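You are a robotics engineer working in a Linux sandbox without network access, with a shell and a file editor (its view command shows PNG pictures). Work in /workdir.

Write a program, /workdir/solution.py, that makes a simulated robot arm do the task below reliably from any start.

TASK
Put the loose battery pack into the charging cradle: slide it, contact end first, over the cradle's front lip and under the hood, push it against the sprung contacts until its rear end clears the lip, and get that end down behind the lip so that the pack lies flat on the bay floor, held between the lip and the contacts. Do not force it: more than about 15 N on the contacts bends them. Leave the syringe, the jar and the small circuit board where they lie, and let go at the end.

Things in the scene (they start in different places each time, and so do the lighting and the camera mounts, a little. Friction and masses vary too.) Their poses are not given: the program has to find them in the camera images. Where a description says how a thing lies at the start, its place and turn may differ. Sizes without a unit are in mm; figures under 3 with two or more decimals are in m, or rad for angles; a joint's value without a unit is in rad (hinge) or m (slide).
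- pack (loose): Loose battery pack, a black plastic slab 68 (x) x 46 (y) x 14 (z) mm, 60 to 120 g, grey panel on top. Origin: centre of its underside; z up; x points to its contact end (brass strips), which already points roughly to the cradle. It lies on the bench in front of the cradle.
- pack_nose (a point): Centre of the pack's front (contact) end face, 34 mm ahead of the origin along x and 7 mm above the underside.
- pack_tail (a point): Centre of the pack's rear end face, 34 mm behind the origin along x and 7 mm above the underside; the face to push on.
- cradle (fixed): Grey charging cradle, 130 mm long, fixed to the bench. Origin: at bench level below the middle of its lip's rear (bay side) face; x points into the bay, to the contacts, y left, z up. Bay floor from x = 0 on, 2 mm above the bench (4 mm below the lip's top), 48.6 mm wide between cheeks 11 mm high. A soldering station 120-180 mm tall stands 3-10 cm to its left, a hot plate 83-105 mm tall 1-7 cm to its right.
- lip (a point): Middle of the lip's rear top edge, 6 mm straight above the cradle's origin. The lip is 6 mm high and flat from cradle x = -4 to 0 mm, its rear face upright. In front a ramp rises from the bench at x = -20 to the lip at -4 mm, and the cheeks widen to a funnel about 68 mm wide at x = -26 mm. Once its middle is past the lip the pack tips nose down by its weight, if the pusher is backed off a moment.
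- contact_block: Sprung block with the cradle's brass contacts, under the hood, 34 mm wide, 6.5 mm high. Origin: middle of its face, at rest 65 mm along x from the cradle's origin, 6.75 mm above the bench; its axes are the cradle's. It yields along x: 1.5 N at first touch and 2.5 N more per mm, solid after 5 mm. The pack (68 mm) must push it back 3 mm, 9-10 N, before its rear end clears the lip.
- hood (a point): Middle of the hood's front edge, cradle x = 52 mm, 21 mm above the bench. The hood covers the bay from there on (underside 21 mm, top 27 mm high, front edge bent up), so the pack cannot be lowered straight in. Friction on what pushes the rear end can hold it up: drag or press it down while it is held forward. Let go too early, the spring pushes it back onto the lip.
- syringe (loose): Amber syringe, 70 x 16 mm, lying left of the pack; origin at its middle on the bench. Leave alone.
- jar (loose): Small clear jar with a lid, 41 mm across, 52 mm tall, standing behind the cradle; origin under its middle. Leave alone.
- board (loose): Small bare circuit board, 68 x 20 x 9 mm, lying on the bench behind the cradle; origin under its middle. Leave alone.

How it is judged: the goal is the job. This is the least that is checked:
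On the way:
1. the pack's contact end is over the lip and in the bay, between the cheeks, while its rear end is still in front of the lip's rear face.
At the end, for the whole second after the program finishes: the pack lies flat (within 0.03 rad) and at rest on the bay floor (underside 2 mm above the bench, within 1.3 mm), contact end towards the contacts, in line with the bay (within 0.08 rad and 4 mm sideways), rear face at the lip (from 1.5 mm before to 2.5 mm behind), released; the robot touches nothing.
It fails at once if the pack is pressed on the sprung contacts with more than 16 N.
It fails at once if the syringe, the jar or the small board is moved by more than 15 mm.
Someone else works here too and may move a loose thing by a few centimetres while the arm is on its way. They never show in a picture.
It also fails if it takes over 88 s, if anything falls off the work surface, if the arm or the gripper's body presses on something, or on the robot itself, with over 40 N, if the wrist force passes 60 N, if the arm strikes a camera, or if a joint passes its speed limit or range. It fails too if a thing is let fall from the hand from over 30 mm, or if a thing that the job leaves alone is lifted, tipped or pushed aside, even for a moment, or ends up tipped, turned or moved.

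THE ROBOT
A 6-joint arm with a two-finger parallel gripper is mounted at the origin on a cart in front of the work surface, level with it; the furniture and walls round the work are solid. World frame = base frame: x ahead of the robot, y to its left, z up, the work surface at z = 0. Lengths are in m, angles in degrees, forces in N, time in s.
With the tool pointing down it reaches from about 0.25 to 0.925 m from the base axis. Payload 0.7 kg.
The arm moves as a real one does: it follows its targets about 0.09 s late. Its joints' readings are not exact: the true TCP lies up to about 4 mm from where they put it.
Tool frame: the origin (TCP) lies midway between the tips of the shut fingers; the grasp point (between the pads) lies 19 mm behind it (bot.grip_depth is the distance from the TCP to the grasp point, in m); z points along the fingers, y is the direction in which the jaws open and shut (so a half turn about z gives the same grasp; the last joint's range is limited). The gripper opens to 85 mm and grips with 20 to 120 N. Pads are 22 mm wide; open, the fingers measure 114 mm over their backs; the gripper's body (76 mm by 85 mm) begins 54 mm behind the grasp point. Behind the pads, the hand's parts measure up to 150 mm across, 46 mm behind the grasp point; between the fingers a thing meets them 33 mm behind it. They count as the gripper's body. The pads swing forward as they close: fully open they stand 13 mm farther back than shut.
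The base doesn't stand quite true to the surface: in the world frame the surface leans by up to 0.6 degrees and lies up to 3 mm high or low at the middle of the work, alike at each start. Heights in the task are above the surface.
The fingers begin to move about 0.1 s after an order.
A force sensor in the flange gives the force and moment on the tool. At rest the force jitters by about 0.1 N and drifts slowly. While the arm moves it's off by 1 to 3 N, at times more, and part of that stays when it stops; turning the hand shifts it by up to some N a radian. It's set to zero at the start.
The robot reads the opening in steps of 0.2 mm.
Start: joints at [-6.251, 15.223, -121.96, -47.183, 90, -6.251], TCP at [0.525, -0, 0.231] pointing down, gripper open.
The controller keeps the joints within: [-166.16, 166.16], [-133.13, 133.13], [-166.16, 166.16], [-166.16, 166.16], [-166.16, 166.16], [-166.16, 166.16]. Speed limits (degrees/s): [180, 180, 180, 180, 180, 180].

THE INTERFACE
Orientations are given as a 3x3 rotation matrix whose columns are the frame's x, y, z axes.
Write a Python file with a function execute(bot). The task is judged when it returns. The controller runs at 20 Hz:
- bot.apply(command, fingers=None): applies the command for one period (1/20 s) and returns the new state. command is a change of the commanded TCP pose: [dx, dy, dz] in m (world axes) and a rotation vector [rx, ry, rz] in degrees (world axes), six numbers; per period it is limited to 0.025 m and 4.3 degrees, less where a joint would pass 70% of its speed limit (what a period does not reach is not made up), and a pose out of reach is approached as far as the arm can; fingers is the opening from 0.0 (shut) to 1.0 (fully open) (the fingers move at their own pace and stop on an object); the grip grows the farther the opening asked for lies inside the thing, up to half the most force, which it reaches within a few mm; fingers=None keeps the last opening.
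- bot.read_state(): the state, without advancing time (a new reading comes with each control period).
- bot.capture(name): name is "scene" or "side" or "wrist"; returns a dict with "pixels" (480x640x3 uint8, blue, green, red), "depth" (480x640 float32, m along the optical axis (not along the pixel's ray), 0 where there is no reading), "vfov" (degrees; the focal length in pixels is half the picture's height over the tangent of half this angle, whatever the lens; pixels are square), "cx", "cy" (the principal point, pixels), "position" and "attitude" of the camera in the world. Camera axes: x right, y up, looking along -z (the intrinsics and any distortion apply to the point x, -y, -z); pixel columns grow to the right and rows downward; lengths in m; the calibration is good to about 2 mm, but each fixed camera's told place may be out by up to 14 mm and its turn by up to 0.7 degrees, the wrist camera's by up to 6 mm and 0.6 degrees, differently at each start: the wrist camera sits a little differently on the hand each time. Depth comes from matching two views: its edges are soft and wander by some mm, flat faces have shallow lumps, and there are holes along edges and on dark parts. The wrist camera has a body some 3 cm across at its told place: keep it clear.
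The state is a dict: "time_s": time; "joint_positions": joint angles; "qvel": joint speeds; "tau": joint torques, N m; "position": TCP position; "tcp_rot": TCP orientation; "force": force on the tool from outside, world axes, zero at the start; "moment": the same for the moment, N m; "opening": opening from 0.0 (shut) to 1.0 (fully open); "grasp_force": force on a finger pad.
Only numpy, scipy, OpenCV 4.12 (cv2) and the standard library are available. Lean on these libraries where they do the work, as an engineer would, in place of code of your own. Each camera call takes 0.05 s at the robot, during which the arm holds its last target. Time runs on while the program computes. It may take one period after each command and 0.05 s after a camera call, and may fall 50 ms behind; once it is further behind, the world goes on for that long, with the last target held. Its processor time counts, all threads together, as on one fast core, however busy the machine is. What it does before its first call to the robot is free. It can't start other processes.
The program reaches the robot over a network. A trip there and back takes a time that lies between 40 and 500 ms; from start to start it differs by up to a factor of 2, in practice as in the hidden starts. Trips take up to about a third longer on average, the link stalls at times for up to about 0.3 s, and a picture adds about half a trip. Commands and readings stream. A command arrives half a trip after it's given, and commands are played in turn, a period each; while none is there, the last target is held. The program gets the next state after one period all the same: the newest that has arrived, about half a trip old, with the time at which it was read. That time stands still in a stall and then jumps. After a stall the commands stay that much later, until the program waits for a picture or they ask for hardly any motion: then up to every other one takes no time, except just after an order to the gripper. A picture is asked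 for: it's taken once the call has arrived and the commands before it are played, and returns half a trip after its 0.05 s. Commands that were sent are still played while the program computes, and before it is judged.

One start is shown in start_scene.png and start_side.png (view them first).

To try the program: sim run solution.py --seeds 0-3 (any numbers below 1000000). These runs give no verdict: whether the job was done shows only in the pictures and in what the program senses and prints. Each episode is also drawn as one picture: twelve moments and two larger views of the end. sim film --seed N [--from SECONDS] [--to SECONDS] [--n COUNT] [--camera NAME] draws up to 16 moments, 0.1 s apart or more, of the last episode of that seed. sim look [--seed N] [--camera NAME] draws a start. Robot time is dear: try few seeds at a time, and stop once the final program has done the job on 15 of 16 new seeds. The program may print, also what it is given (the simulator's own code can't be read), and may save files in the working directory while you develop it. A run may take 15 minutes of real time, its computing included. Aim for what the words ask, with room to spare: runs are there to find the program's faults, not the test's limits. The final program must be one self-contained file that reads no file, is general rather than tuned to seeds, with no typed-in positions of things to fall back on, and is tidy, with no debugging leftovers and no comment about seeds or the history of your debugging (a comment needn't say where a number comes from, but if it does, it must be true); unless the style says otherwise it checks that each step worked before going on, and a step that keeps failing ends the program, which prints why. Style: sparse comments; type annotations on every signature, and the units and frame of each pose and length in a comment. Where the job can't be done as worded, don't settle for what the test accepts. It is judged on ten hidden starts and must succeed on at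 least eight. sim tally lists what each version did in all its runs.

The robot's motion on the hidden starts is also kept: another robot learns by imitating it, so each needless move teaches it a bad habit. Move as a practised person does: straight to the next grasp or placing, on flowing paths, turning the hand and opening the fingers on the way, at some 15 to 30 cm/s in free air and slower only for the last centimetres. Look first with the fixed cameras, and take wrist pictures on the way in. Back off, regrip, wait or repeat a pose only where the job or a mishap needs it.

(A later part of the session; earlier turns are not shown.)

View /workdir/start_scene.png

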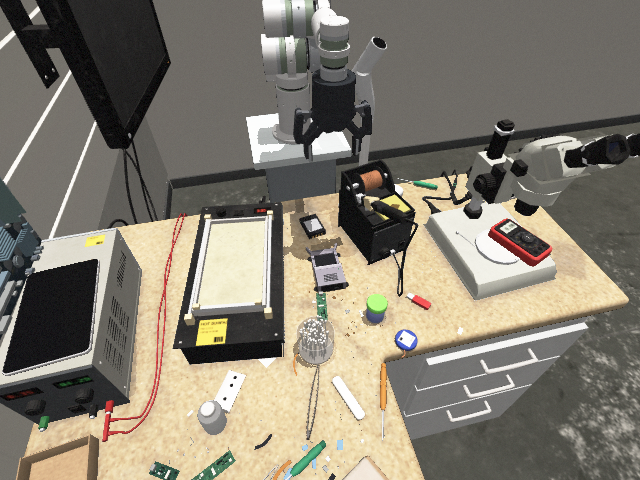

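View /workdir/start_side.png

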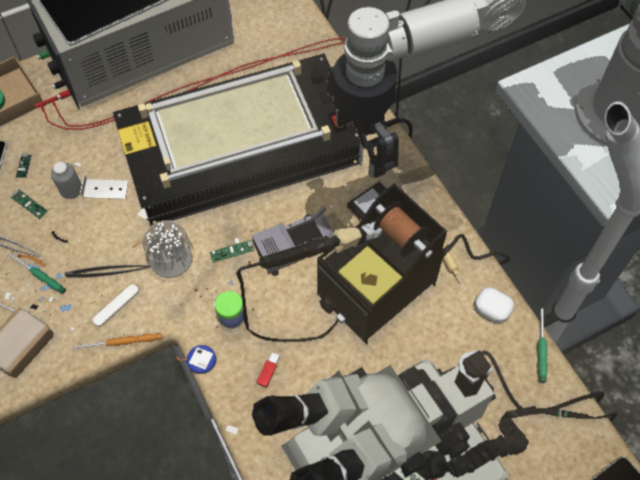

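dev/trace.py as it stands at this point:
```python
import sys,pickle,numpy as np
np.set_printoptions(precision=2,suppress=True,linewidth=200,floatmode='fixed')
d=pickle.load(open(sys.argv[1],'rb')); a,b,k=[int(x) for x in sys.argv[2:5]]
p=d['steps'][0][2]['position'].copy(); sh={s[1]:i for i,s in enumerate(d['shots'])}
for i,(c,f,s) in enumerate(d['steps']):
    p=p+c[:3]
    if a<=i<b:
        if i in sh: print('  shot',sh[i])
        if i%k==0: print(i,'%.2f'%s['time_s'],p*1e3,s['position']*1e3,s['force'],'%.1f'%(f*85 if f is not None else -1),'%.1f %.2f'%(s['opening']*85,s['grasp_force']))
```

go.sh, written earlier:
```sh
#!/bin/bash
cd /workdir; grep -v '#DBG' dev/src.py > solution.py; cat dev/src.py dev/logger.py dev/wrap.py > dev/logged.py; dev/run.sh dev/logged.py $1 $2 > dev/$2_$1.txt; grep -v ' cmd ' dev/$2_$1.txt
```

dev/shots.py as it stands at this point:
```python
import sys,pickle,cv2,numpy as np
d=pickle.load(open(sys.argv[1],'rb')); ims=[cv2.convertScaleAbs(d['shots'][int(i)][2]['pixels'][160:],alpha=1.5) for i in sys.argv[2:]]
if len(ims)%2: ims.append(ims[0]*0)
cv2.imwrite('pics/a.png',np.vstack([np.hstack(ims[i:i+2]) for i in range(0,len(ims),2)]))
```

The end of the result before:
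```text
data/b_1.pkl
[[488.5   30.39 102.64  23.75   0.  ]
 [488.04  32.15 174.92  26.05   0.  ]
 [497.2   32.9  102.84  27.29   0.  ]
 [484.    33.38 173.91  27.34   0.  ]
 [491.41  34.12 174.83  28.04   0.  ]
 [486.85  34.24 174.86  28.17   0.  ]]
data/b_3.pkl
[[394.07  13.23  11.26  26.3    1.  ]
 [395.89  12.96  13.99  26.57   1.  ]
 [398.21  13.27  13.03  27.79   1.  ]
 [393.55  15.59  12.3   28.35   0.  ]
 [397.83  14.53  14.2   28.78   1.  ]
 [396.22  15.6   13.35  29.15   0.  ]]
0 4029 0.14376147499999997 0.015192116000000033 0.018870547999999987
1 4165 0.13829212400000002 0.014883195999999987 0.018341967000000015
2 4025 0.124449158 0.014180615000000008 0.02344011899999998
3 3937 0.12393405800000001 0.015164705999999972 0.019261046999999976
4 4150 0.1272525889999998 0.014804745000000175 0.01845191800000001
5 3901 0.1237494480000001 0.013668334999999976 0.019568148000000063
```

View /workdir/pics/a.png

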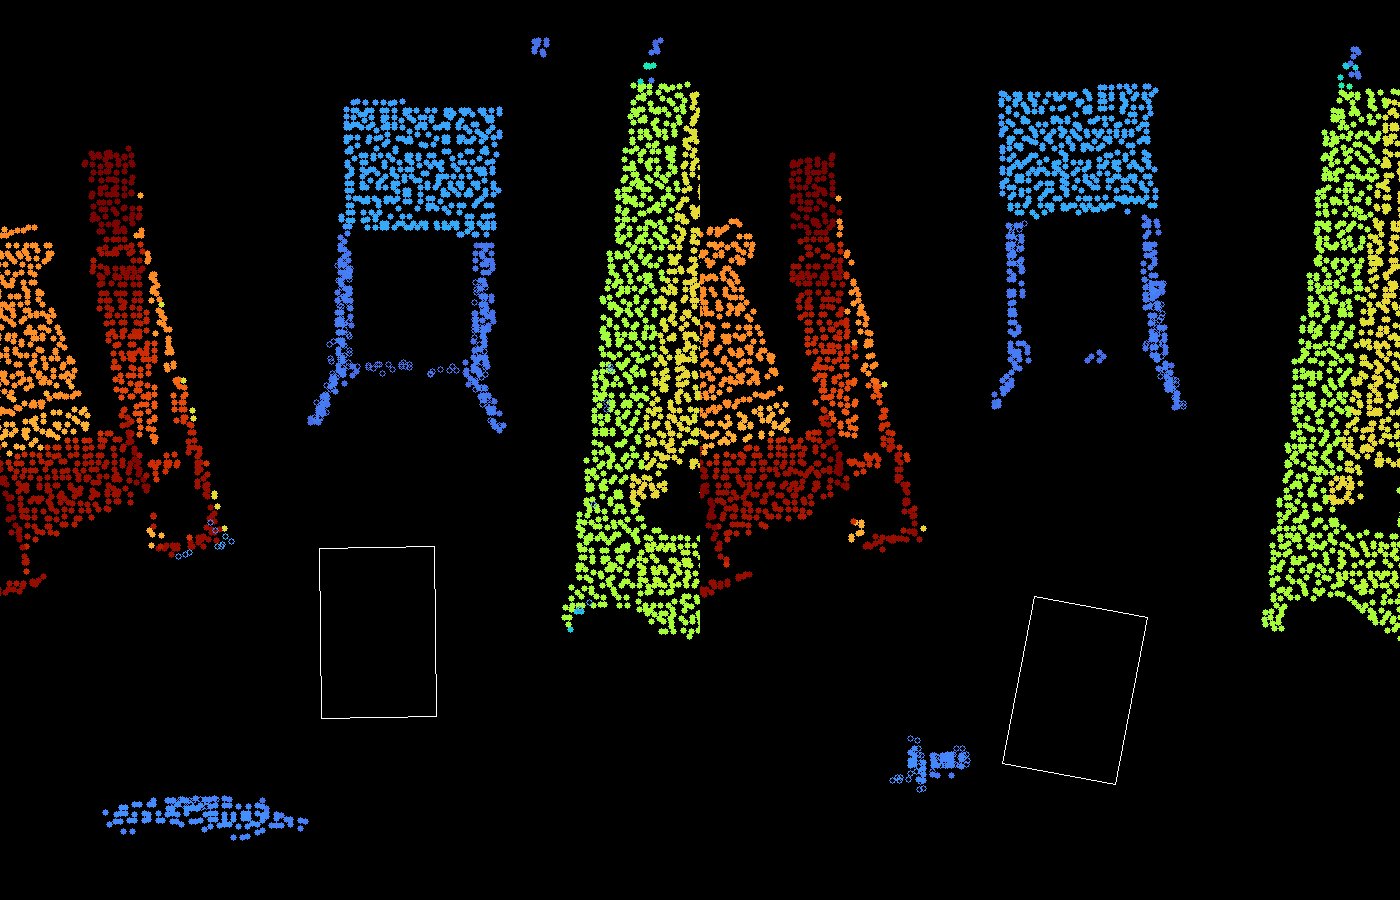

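```bash
cd /workdir; dev/go.sh 2,12,21,33 c; grep -E '^seed| cmd ' dev/c_2,12,21,33.txt | awk 'NR%2==0 || /seed/'
```

```text
seed 2: ran (13.34 s, 0.13 s of it while the program computed)
  peaks (forces smoothed over 0.04 s; joint_speed as a share of its limit): {'wrist_N': 16.22, 'joint_speed': 0.43}; upsets: ['pack was moved 19 mm at 1.7 s']
  printed:
    cradle [ 0.5934 -0.0566  0.0008] -4.237829902428805 cam [-0.0053  0.0017 -0.0013]
    pack [ 0.4205 -0.0136  0.0017] 7.730765064482971 grip [-0.     -0.     -0.0005] -2.719262146893782e-32 path [False, True, False] 0.010930796153843403
    pack [ 0.4362 -0.0217  0.0018] 7.764143658519478 grip [-0.     -0.     -0.0005] -2.719262146893782e-32 0.013752523809671402
    entry (np.float64(0.026735655286254753), np.float64(-0.011939337551765253)) carry [0.0, 0.0, 0.0]
    in hand [-0.125   0.1036 -0.3181] -0.08562522928586248 cradle change [-0.2641  0.3318  0.0862] -0.08820557520015182
    placed [-0.4308 -0.0463  7.851 ]
    room 0.029483649879693985
    heights [-0.0354  0.0354] touch -0.0023021213086761843
    The pack is seated.
seed 12: ran (12.12 s, 0.14 s of it while the program computed)
  peaks (forces smoothed over 0.04 s; joint_speed as a share of its limit): {'wrist_N': 15.83, 'joint_speed': 0.42}
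  printed:
    cradle [ 0.553  -0.0397  0.    ] -3.091280996895828 cam [ 0.0011  0.0007 -0.0049]
    pack [ 0.4666 -0.0261  0.0008] 10.62495074554779 grip [-0.     -0.     -0.0005] -2.719262146893782e-32 path [False, True, False] 0.01404961571097374
    pack [ 0.4674 -0.0273  0.0017] 10.608654824084615 grip [-0.     -0.     -0.0005] -2.719262146893782e-32 0.012806481681764126
    entry (0.009, -0.056) carry [0.0, 0.1, 0.0]
    in hand [ 0.2051 -0.5626  0.2958] -0.17761039983308907 cradle change [ 0.6122 -1.5176  0.0329] 0.11235250850060696
    placed [-0.759  -0.0682  7.0952]
    room 0.036125317215919495
    heights [0.2327 0.2298] touch -0.002805390434645471
    The pack is seated.
seed 21: ran (12.97 s, 0.13 s of it while the program computed)
  peaks (forces smoothed over 0.04 s; joint_speed as a share of its limit): {'wrist_N': 17.83, 'joint_speed': 0.42}
  printed:
    cradle [ 0.636  -0.0209 -0.0002] -3.8872694884874828 cam [ 0.0012  0.0011 -0.0033]
    pack [ 0.4314 -0.0228  0.0008] -8.634986846940093 grip [-0.     -0.     -0.0005] -2.719262146893782e-32 path [False, True, False] 0.011788626201450825
    pack [ 0.4308 -0.0209  0.0016] -8.651503529621387 grip [-0.     -0.     -0.0005] -2.719262146893782e-32 0.01677834242582321
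    entry (0.009, -0.056) carry [1.6, 1.5, 1.4]
    in hand [-0.026   0.1393 -0.2617] 0.12801030511574185 cradle change [-0.35    0.839   0.2893] -0.35936315249389006
    placed [-0.6465 -0.0177  7.001 ]
    room 0.03525647148489952
    heights [-0.0013  0.103 ] touch -0.002769554184819552
    The pack is seated.
seed 33: ran (12.79 s, 0.12 s of it while the program computed)
  peaks (forces smoothed over 0.04 s; joint_speed as a share of its limit): {'wrist_N': 18.43, 'joint_speed': 0.42}; upsets: ['pack was moved 18 mm at 1.7 s']
  printed:
    cradle [ 0.5822 -0.026   0.0001] -2.5443846510089863 cam [ 0.004   0.0013 -0.0001]
    pack [ 0.4204 -0.0154  0.0007] 16.932526041955704 grip [-0.     -0.     -0.0005] -2.719262146893782e-32 path [False, True, False] 0.01035640574991703
    pack [ 0.438  -0.0144  0.0021] 16.934574939350725 grip [-0.     -0.     -0.0005] -2.719262146893782e-32 0.014155137352645397
    entry (0.009, -0.056) carry [0.3, 0.2, 0.2]
    in hand [ 0.1203  0.1769 -0.5566] 0.02856092447500095 cradle change [-0.7477 -1.4303 -0.7075] -0.01563263519448599
    placed [-0.5224  0.0192  7.0054]
    room 0.026900123804807663
    heights [0.1017 0.1994] touch -0.0028391465395147795
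    The pack is seated.
seed 2 drawn, picture: /workdir/pics/film_16_2.png
seed 12 drawn, picture: /workdir/pics/film_16_12.png
seed 21 drawn, picture: /workdir/pics/film_16_21.png
seed 33 drawn, picture: /workdir/pics/film_16_33.png
4 run
seed 2: ran (13.34 s, 0.13 s of it while the program computed)
      8.58 cmd -5.00 14.00 at -8.59 15.00 c -4.09 drop 0.00 push 0.25 down 0.00 False
      8.69 cmd -4.60 14.00 at -5.57 14.78 c -1.07 drop 0.00 push 0.27 down 1.13 False
      8.79 cmd -3.80 14.00 at -4.65 14.67 c -0.15 drop 0.00 push 0.35 down 1.52 False
      8.89 cmd -3.00 14.00 at -4.36 14.58 c 0.00 drop 0.00 push 0.35 down 1.55 False
      8.99 cmd -2.20 14.00 at -3.60 14.54 c 0.00 drop 0.00 push 0.32 down 1.71 False
      9.09 cmd -1.40 14.00 at -2.78 14.50 c 0.00 drop 0.00 push 0.28 down 1.43 False
      9.18 cmd -0.60 14.00 at -2.19 14.44 c 0.11 drop 0.00 push 1.78 down 1.53 False
      9.29 cmd 0.18 14.00 at -1.56 14.33 c 0.74 drop 0.00 push 3.45 down 2.61 False
      9.39 cmd 0.83 14.00 at -0.91 14.26 c 1.39 drop 0.00 push 5.11 down 3.99 False
      9.49 cmd 1.32 14.00 at -0.29 14.19 c 2.02 drop 0.00 push 6.90 down 5.00 False
      9.60 cmd 1.69 14.00 at 0.18 14.13 c 2.48 drop 0.00 push 8.42 down 6.16 False
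      9.62 cmd 1.98 14.00 at 0.23 14.12 c 2.53 drop 0.00 push 8.62 down 6.38 False
      9.78 cmd 2.08 14.00 at 0.67 14.06 c 2.97 drop 0.00 push 10.07 down 7.59 False
      9.90 cmd 2.26 14.00 at 0.77 14.04 c 3.07 drop 0.01 push 10.43 down 7.62 False
      9.99 cmd 2.41 14.00 at 0.92 14.02 c 3.22 drop 0.03 push 10.86 down 7.74 False
      10.09 cmd 2.53 14.00 at 1.03 14.00 c 3.33 drop 0.05 push 11.24 down 7.82 False
      10.20 cmd 2.63 14.00 at 1.12 13.97 c 3.42 drop 0.08 push 11.65 down 7.93 False
      10.29 cmd 2.71 14.00 at 1.19 13.95 c 3.49 drop 0.10 push 11.63 down 7.10 False
      10.39 cmd 2.78 14.00 at 1.24 13.92 c 3.54 drop 0.13 push 11.77 down 7.51 False
      10.49 cmd 2.84 14.00 at 1.24 13.79 c 3.54 drop 0.26 push 7.21 down 0.78 False
      10.59 cmd 2.89 13.30 at 1.27 13.27 c 3.57 drop 0.78 push 8.01 down 2.80 False
      10.70 cmd 2.94 12.60 at 1.26 13.10 c 3.56 drop 0.95 push 8.32 down 2.67 True
      10.78 cmd 2.95 11.90 at 1.20 12.60 c 3.50 drop 1.45 push 8.18 down 2.62 True
      10.89 cmd 2.99 11.28 at 1.07 11.58 c 3.37 drop 2.47 push 7.86 down 2.95 True
      10.97 cmd 3.05 10.89 at 0.98 10.89 c 3.29 drop 3.16 push 7.64 down 2.61 True
seed 12: ran (12.12 s, 0.14 s of it while the program computed)
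      7.88 cmd -5.00 14.00 at -8.39 12.73 c -3.89 drop 0.00 push 0.41 down -1.02 False
      7.97 cmd -4.20 14.00 at -6.08 12.63 c -1.58 drop 0.00 push 0.32 down -0.44 False
      8.08 cmd -3.40 14.00 at -5.15 13.29 c -0.65 drop 0.00 push 0.24 down -0.43 False
      8.18 cmd -2.60 14.00 at -4.37 13.81 c 0.00 drop 0.00 push 0.24 down -1.13 False
      8.27 cmd -1.80 14.00 at -3.54 14.13 c 0.00 drop 0.00 push 0.24 down -0.88 False
      8.38 cmd -1.00 14.00 at -2.73 14.24 c 0.15 drop 0.00 push 1.87 down -1.01 False
      8.48 cmd -0.22 14.00 at -2.17 14.16 c 0.67 drop 0.00 push 3.17 down -0.38 False
      8.57 cmd 0.45 14.00 at -1.58 14.11 c 1.23 drop 0.00 push 4.58 down 0.22 False
      8.67 cmd 0.98 13.30 at -0.98 14.07 c 1.82 drop 0.00 push 6.06 down 1.05 False
      8.78 cmd 1.40 12.60 at -0.48 13.98 c 2.32 drop 0.00 push 7.81 down 2.10 False
      8.87 cmd 1.70 11.90 at -0.04 13.99 c 2.76 drop 0.00 push 8.86 down 1.71 False
      8.97 cmd 1.90 11.20 at 0.41 14.04 c 3.21 drop -0.02 push 9.73 down 0.97 False
      9.08 cmd 2.01 10.50 at 0.79 14.12 c 3.59 drop -0.11 push 10.53 down 0.40 False
      9.18 cmd 2.05 9.80 at 1.07 14.14 c 3.87 drop -0.12 push 11.26 down 1.37 False
      9.28 cmd 2.04 9.10 at 1.18 13.59 c 3.98 drop 0.43 push 11.05 down 1.87 False
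      9.38 cmd 1.93 8.40 at 1.12 12.73 c 3.93 drop 1.29 push 10.75 down 1.15 True
      9.47 cmd 1.73 7.74 at 0.96 11.79 c 3.77 drop 2.23 push 10.37 down 1.06 True
      9.57 cmd 1.58 7.28 at 0.84 10.97 c 3.64 drop 3.05 push 10.30 down 0.98 True
      9.66 cmd 1.42 6.99 at 0.75 10.43 c 3.56 drop 3.58 push 10.04 down 1.15 True
      9.78 cmd 1.28 6.74 at 0.74 9.99 c 3.55 drop 4.02 push 11.73 down 3.78 True
seed 21: ran (12.97 s, 0.13 s of it while the program computed)
      8.29 cmd -5.00 14.00 at -9.76 14.94 c -5.26 drop 0.00 push 0.17 down 0.00 False
      8.39 cmd -4.60 14.00 at -6.45 14.75 c -1.95 drop 0.00 push 0.17 down 0.44 False
      8.49 cmd -3.80 14.00 at -4.83 14.63 c -0.33 drop 0.00 push 0.17 down 0.91 False
      8.60 cmd -3.00 14.00 at -4.19 14.55 c 0.00 drop 0.00 push 0.29 down 0.65 False
      8.68 cmd -2.20 14.00 at -3.59 14.54 c 0.00 drop 0.00 push 0.26 down 0.13 False
      8.79 cmd -1.40 14.00 at -2.79 14.52 c 0.00 drop 0.00 push 0.25 down 0.07 False
      8.90 cmd -0.61 14.00 at -2.21 14.36 c 0.57 drop 0.00 push 2.92 down 1.99 False
      8.98 cmd 0.09 14.00 at -1.67 14.31 c 1.10 drop 0.00 push 4.25 down 2.78 False
      9.07 cmd 0.64 13.65 at -1.05 14.25 c 1.72 drop 0.00 push 5.82 down 3.20 False
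      9.19 cmd 1.06 13.65 at -0.41 14.17 c 2.35 drop 0.00 push 7.58 down 4.32 False
      9.29 cmd 1.36 13.65 at 0.10 14.06 c 2.87 drop 0.00 push 9.33 down 6.79 False
      9.38 cmd 1.54 13.65 at 0.42 14.01 c 3.19 drop 0.01 push 10.22 down 7.70 False
      9.49 cmd 1.67 13.65 at 0.63 13.96 c 3.40 drop 0.06 push 10.74 down 8.14 False
      9.59 cmd 1.75 13.65 at 0.74 13.92 c 3.51 drop 0.10 push 11.10 down 7.99 False
      9.69 cmd 1.81 13.65 at 0.81 13.87 c 3.58 drop 0.15 push 11.07 down 7.93 False
      9.78 cmd 1.86 13.65 at 0.84 13.82 c 3.61 drop 0.20 push 11.34 down 7.81 False
      9.83 cmd 1.93 13.30 at 0.73 13.49 c 3.50 drop 0.53 push 5.14 down 0.36 False
      9.83 cmd 1.93 13.30 at 0.73 13.49 c 3.50 drop 0.53 push 5.14 down 0.36 False
      10.08 cmd 1.93 13.30 at 0.77 12.96 c 3.54 drop 1.07 push 6.50 down 1.63 True
      10.19 cmd 2.11 12.60 at 0.77 12.95 c 3.54 drop 1.07 push 6.50 down 1.79 True
      10.29 cmd 2.31 11.90 at 0.75 12.63 c 3.52 drop 1.39 push 6.73 down 1.28 True
      10.39 cmd 2.47 11.22 at 0.72 12.27 c 3.49 drop 1.75 push 7.00 down 1.12 True
      10.50 cmd 2.59 10.67 at 0.65 11.32 c 3.42 drop 2.70 push 7.40 down 0.67 True
      10.57 cmd 2.68 10.32 at 0.59 10.59 c 3.36 drop 3.43 push 7.73 down 1.04 True
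seed 33: ran (12.79 s, 0.12 s of it while the program computed)
      8.69 cmd -5.00 14.00 at -8.10 15.23 c -3.60 drop 0.00 push 0.18 down -0.28 False
      8.80 cmd -4.20 14.00 at -5.33 14.86 c -0.83 drop 0.00 push 0.22 down 0.56 False
      8.90 cmd -3.40 14.00 at -4.60 14.68 c -0.10 drop 0.00 push 0.23 down 0.13 False
      8.99 cmd -2.60 14.00 at -4.30 14.55 c 0.00 drop 0.00 push 0.25 down 0.43 False
      9.09 cmd -1.80 14.00 at -3.54 14.51 c 0.00 drop 0.00 push 0.21 down 0.61 False
      9.18 cmd -1.00 14.00 at -2.84 14.46 c 0.00 drop 0.00 push 1.37 down 0.09 False
      9.29 cmd -0.20 14.00 at -2.28 14.35 c 0.55 drop 0.00 push 3.07 down 1.24 False
      9.39 cmd 0.49 14.00 at -1.64 14.30 c 1.20 drop 0.00 push 4.61 down 1.77 False
      9.50 cmd 1.02 13.65 at -0.96 14.24 c 1.88 drop 0.00 push 6.48 down 2.68 False
      9.59 cmd 1.43 13.30 at -0.51 14.18 c 2.33 drop 0.00 push 7.88 down 3.96 False
      9.69 cmd 1.73 13.30 at -0.07 14.08 c 2.77 drop 0.00 push 9.44 down 6.20 False
      9.79 cmd 1.92 13.30 at 0.44 13.82 c 3.28 drop 0.08 push 11.74 down 9.72 False
      9.90 cmd 2.02 13.30 at 0.55 13.24 c 3.39 drop 0.66 push 6.18 down 2.03 False
      9.99 cmd 2.11 12.60 at 0.55 12.72 c 3.39 drop 1.18 push 7.39 down 2.05 True
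      10.10 cmd 2.20 11.90 at 0.55 12.55 c 3.39 drop 1.35 push 7.77 down 2.17 True
      10.17 cmd 2.26 11.21 at 0.53 12.33 c 3.37 drop 1.58 push 7.99 down 1.93 True
      10.28 cmd 2.31 10.63 at 0.40 11.30 c 3.24 drop 2.61 push 7.94 down 1.72 True
      10.38 cmd 2.36 10.27 at 0.29 10.34 c 3.13 drop 3.56 push 7.82 down 1.81 True
seed 2 drawn, picture: /workdir/pics/film_16_2.png
seed 12 drawn, picture: /workdir/pics/film_16_12.png
seed 21 drawn, picture: /workdir/pics/film_16_21.png
seed 33 drawn, picture: /workdir/pics/film_16_33.png
```

View /workdir/pics/film_16_2.png

```bash
cd /workdir; cat > dev/plot.py <<'E'
import sys,pickle,cv2,numpy as np
rows=[]
for f in sys.argv[1:]:
    d=pickle.load(open(f,'rb')); st=[s[2] for s in d['steps']]
    t=np.array([s['time_s'] for s in st]); P=np.array([s['position'] for s in st]); F=np.array([s['force'] for s in st]); G=np.array([s['grasp_force'] for s in st])
    im=np.full((260,1600,3),255,np.uint8); X=lambda t:(t*100+20)
    F=F-F[d['shots'][2][1]+1]
    for v in range(-20,21,5): cv2.line(im,(0,130-v*6),(1600,130-v*6),(220,220,220)); cv2.putText(im,str(v),(0,130-v*6),0,.35,(0,0,0))
    for k in range(16): cv2.putText(im,str(k),(int(X(k)),255),0,.4,(0,0,0))
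    sp=np.r_[0,np.linalg.norm(np.diff(P,axis=0),axis=1)/np.maximum(np.diff(t),1e-3)]
    for y,c in((F[:,0],(0,0,255)),(F[:,1],(0,160,0)),(F[:,2],(255,0,0)),(np.minimum(2*G,21),(0,0,0)),(sp*100-20,(200,0,200))):
        cv2.polylines(im,[np.c_[X(t),130-6*y].astype(np.int32)],False,c,1,cv2.LINE_AA)
    cv2.putText(im,f,(40,15),0,.5,(0,0,0)); rows.append(im)
cv2.imwrite('pics/a.png',np.vstack(rows))
E
python3 dev/plot.py data/c_*.pkl; python3 dev/trace.py data/c_33.pkl 178 400 1
```

View /workdir/pics/a.png

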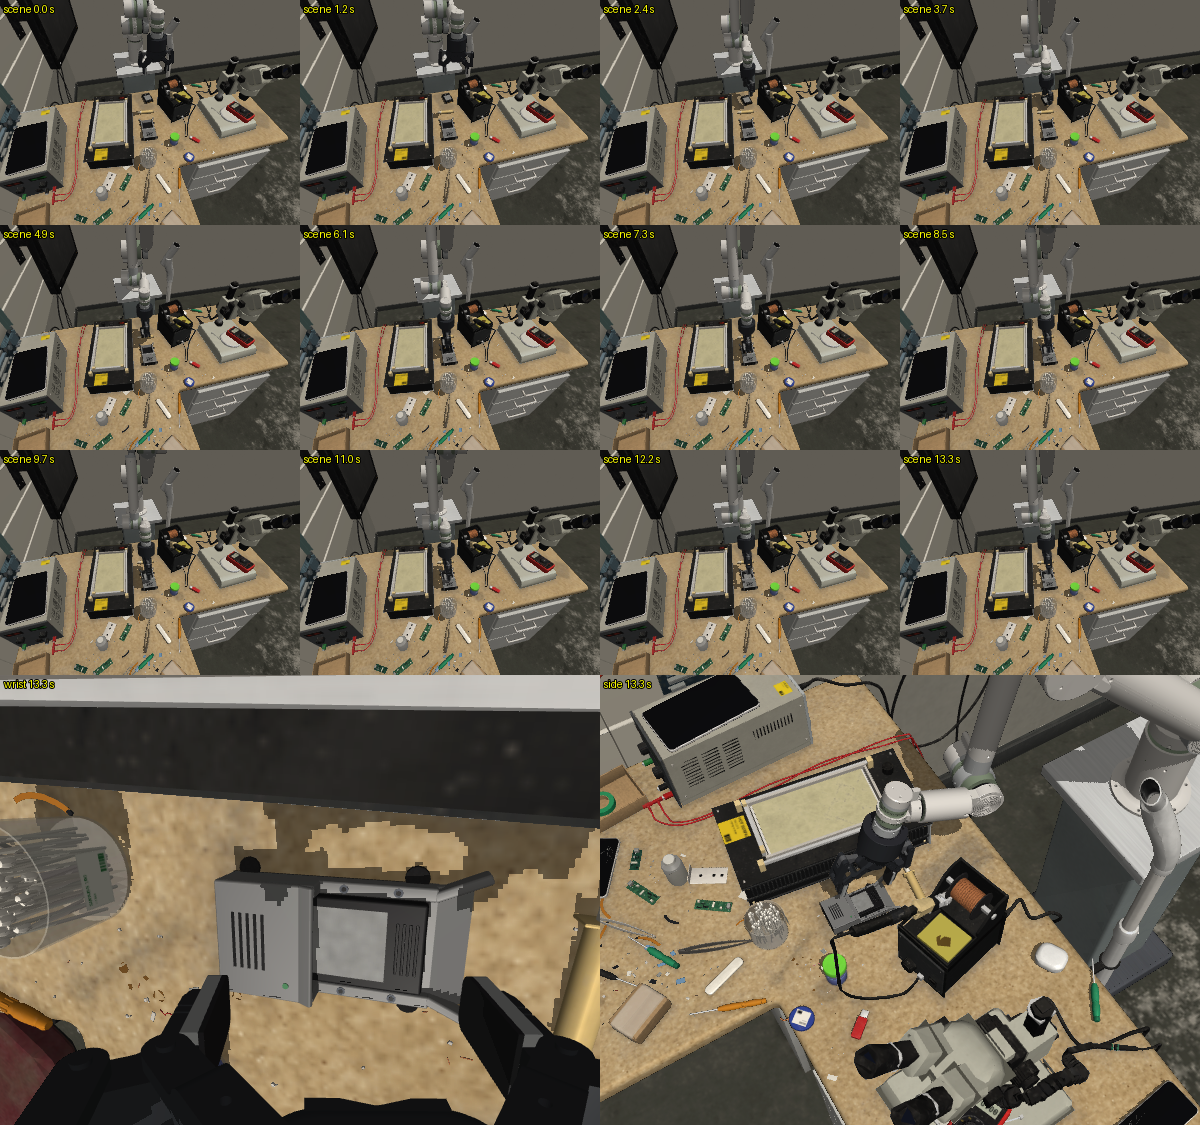

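```text
178 10.17 [620.01 -29.18  14.62] [618.27 -29.88  15.52] [-7.59  3.85  1.32] -1.0 70.9 4.00
179 10.24 [620.03 -29.18  14.29] [618.19 -29.87  14.86] [-7.40  3.90  1.17] -1.0 70.9 3.98
180 10.28 [620.06 -29.18  14.04] [618.14 -29.87  14.44] [-7.17  3.99  1.11] -1.0 70.9 3.97
181 10.33 [620.08 -29.18  13.83] [618.08 -29.86  13.93] [-7.40  3.68  0.19] -1.0 70.9 3.93
182 10.38 [620.11 -29.18  13.67] [618.02 -29.85  13.44] [-7.07  3.24  1.20] -1.0 70.9 3.91
183 10.43 [620.14 -29.18  13.54] [618.06 -29.85  13.17] [-9.33  3.46  7.23] -1.0 70.9 5.16
184 10.49 [619.51 -29.15  13.66] [618.13 -29.86  13.14] [-11.13   3.63   9.36] 85.0 70.9 6.20
185 10.55 [618.15 -29.10  14.79] [618.17 -29.86  13.12] [-11.76   3.62  10.37] 85.0 70.9 6.57
186 10.57 [616.88 -29.06  17.22] [618.19 -29.86  13.12] [-11.92   3.51  11.22] 85.0 70.9 6.66
187 10.64 [615.83 -29.04  20.56] [618.24 -29.87  13.11] [-12.27   3.81  12.19] 85.0 70.9 6.86
188 10.69 [614.97 -29.03  24.52] [618.29 -29.87  13.16] [-11.91   4.08  10.67] 85.0 70.9 6.77
189 10.75 [614.27 -29.03  28.89] [618.58 -30.03  13.41] [ 1.21 -0.51  0.48] 85.0 75.6 0.00
190 10.79 [613.70 -29.04  33.43] [618.77 -30.06  13.69] [ 1.00 -0.35 -0.57] 85.0 81.0 0.00
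191 10.84 [613.24 -29.05  37.95] [618.45 -30.01  14.85] [ 0.86 -0.37 -0.56] 85.0 84.8 0.00
192 10.89 [612.89 -29.07  42.25] [617.57 -29.87  18.04] [ 0.66 -0.69  0.21] 85.0 85.0 0.00
193 10.94 [612.62 -29.08  46.12] [616.50 -29.71  22.36] [ 1.25  0.35 -0.50] 85.0 85.0 0.00
194 10.99 [612.42 -29.10  49.36] [615.52 -29.56  27.25] [-0.22  0.48  0.23] 85.0 85.0 0.00
195 11.04 [612.29 -29.11  51.77] [614.86 -29.46  32.54] [ 0.63  1.38 -0.99] 85.0 85.0 0.00
196 11.10 [612.22 -29.12  53.16] [614.33 -29.37  38.63] [-0.19 -0.39 -0.95] 85.0 85.0 0.00
197 11.14 [612.21 -29.12  53.41] [614.05 -29.33  42.67] [-0.92 -0.29 -0.58] 85.0 85.0 0.00
```

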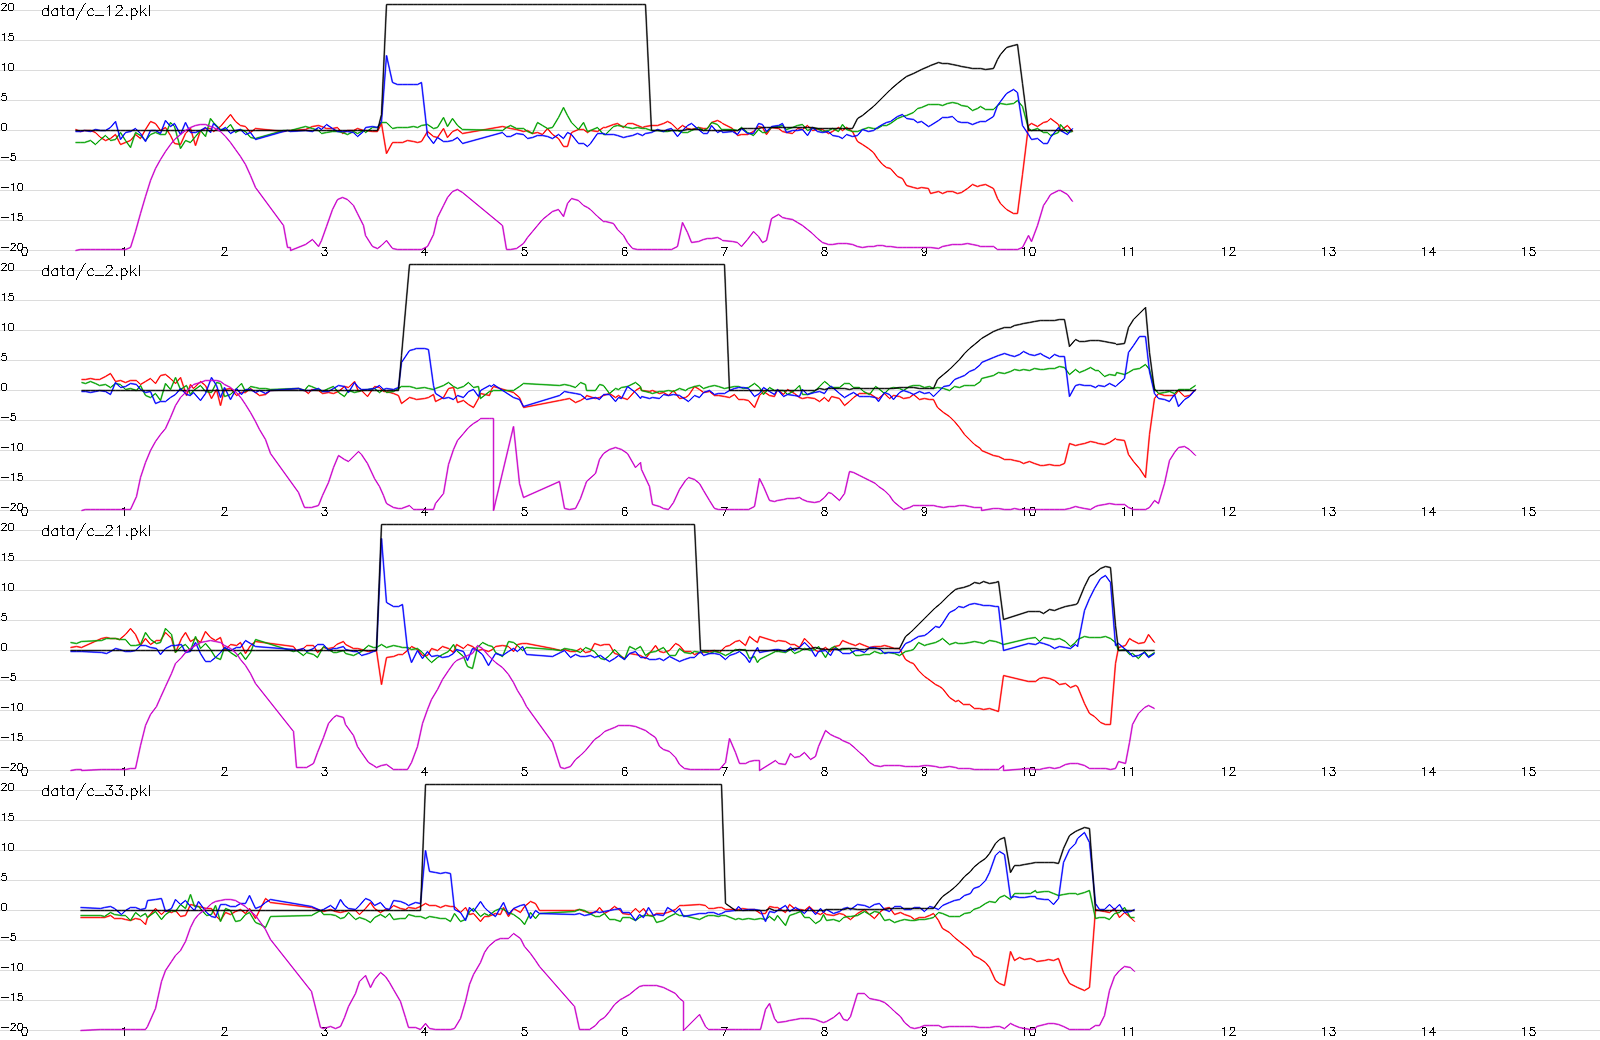

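```bash
cd /workdir; for s in $(seq 36 119); do p=$(sim look --seed $s --camera wrist | awk '{print $2}'); mv $p data/look_$s.png; done
python3 - <<'E'
import cv2,numpy as np
ims=[cv2.resize(cv2.imread(f'data/look_{s}.png')[0:390,260:500],None,fx=.6,fy=.6,interpolation=cv2.INTER_AREA) for s in range(36,120)]
for s,i in enumerate(ims): cv2.putText(i,str(s+36),(2,16),0,.55,(0,0,255),2)
cv2.imwrite('pics/a.png',np.vstack([np.hstack(ims[i:i+14]) for i in range(0,84,14)]))
E
```

View /workdir/pics/a.png

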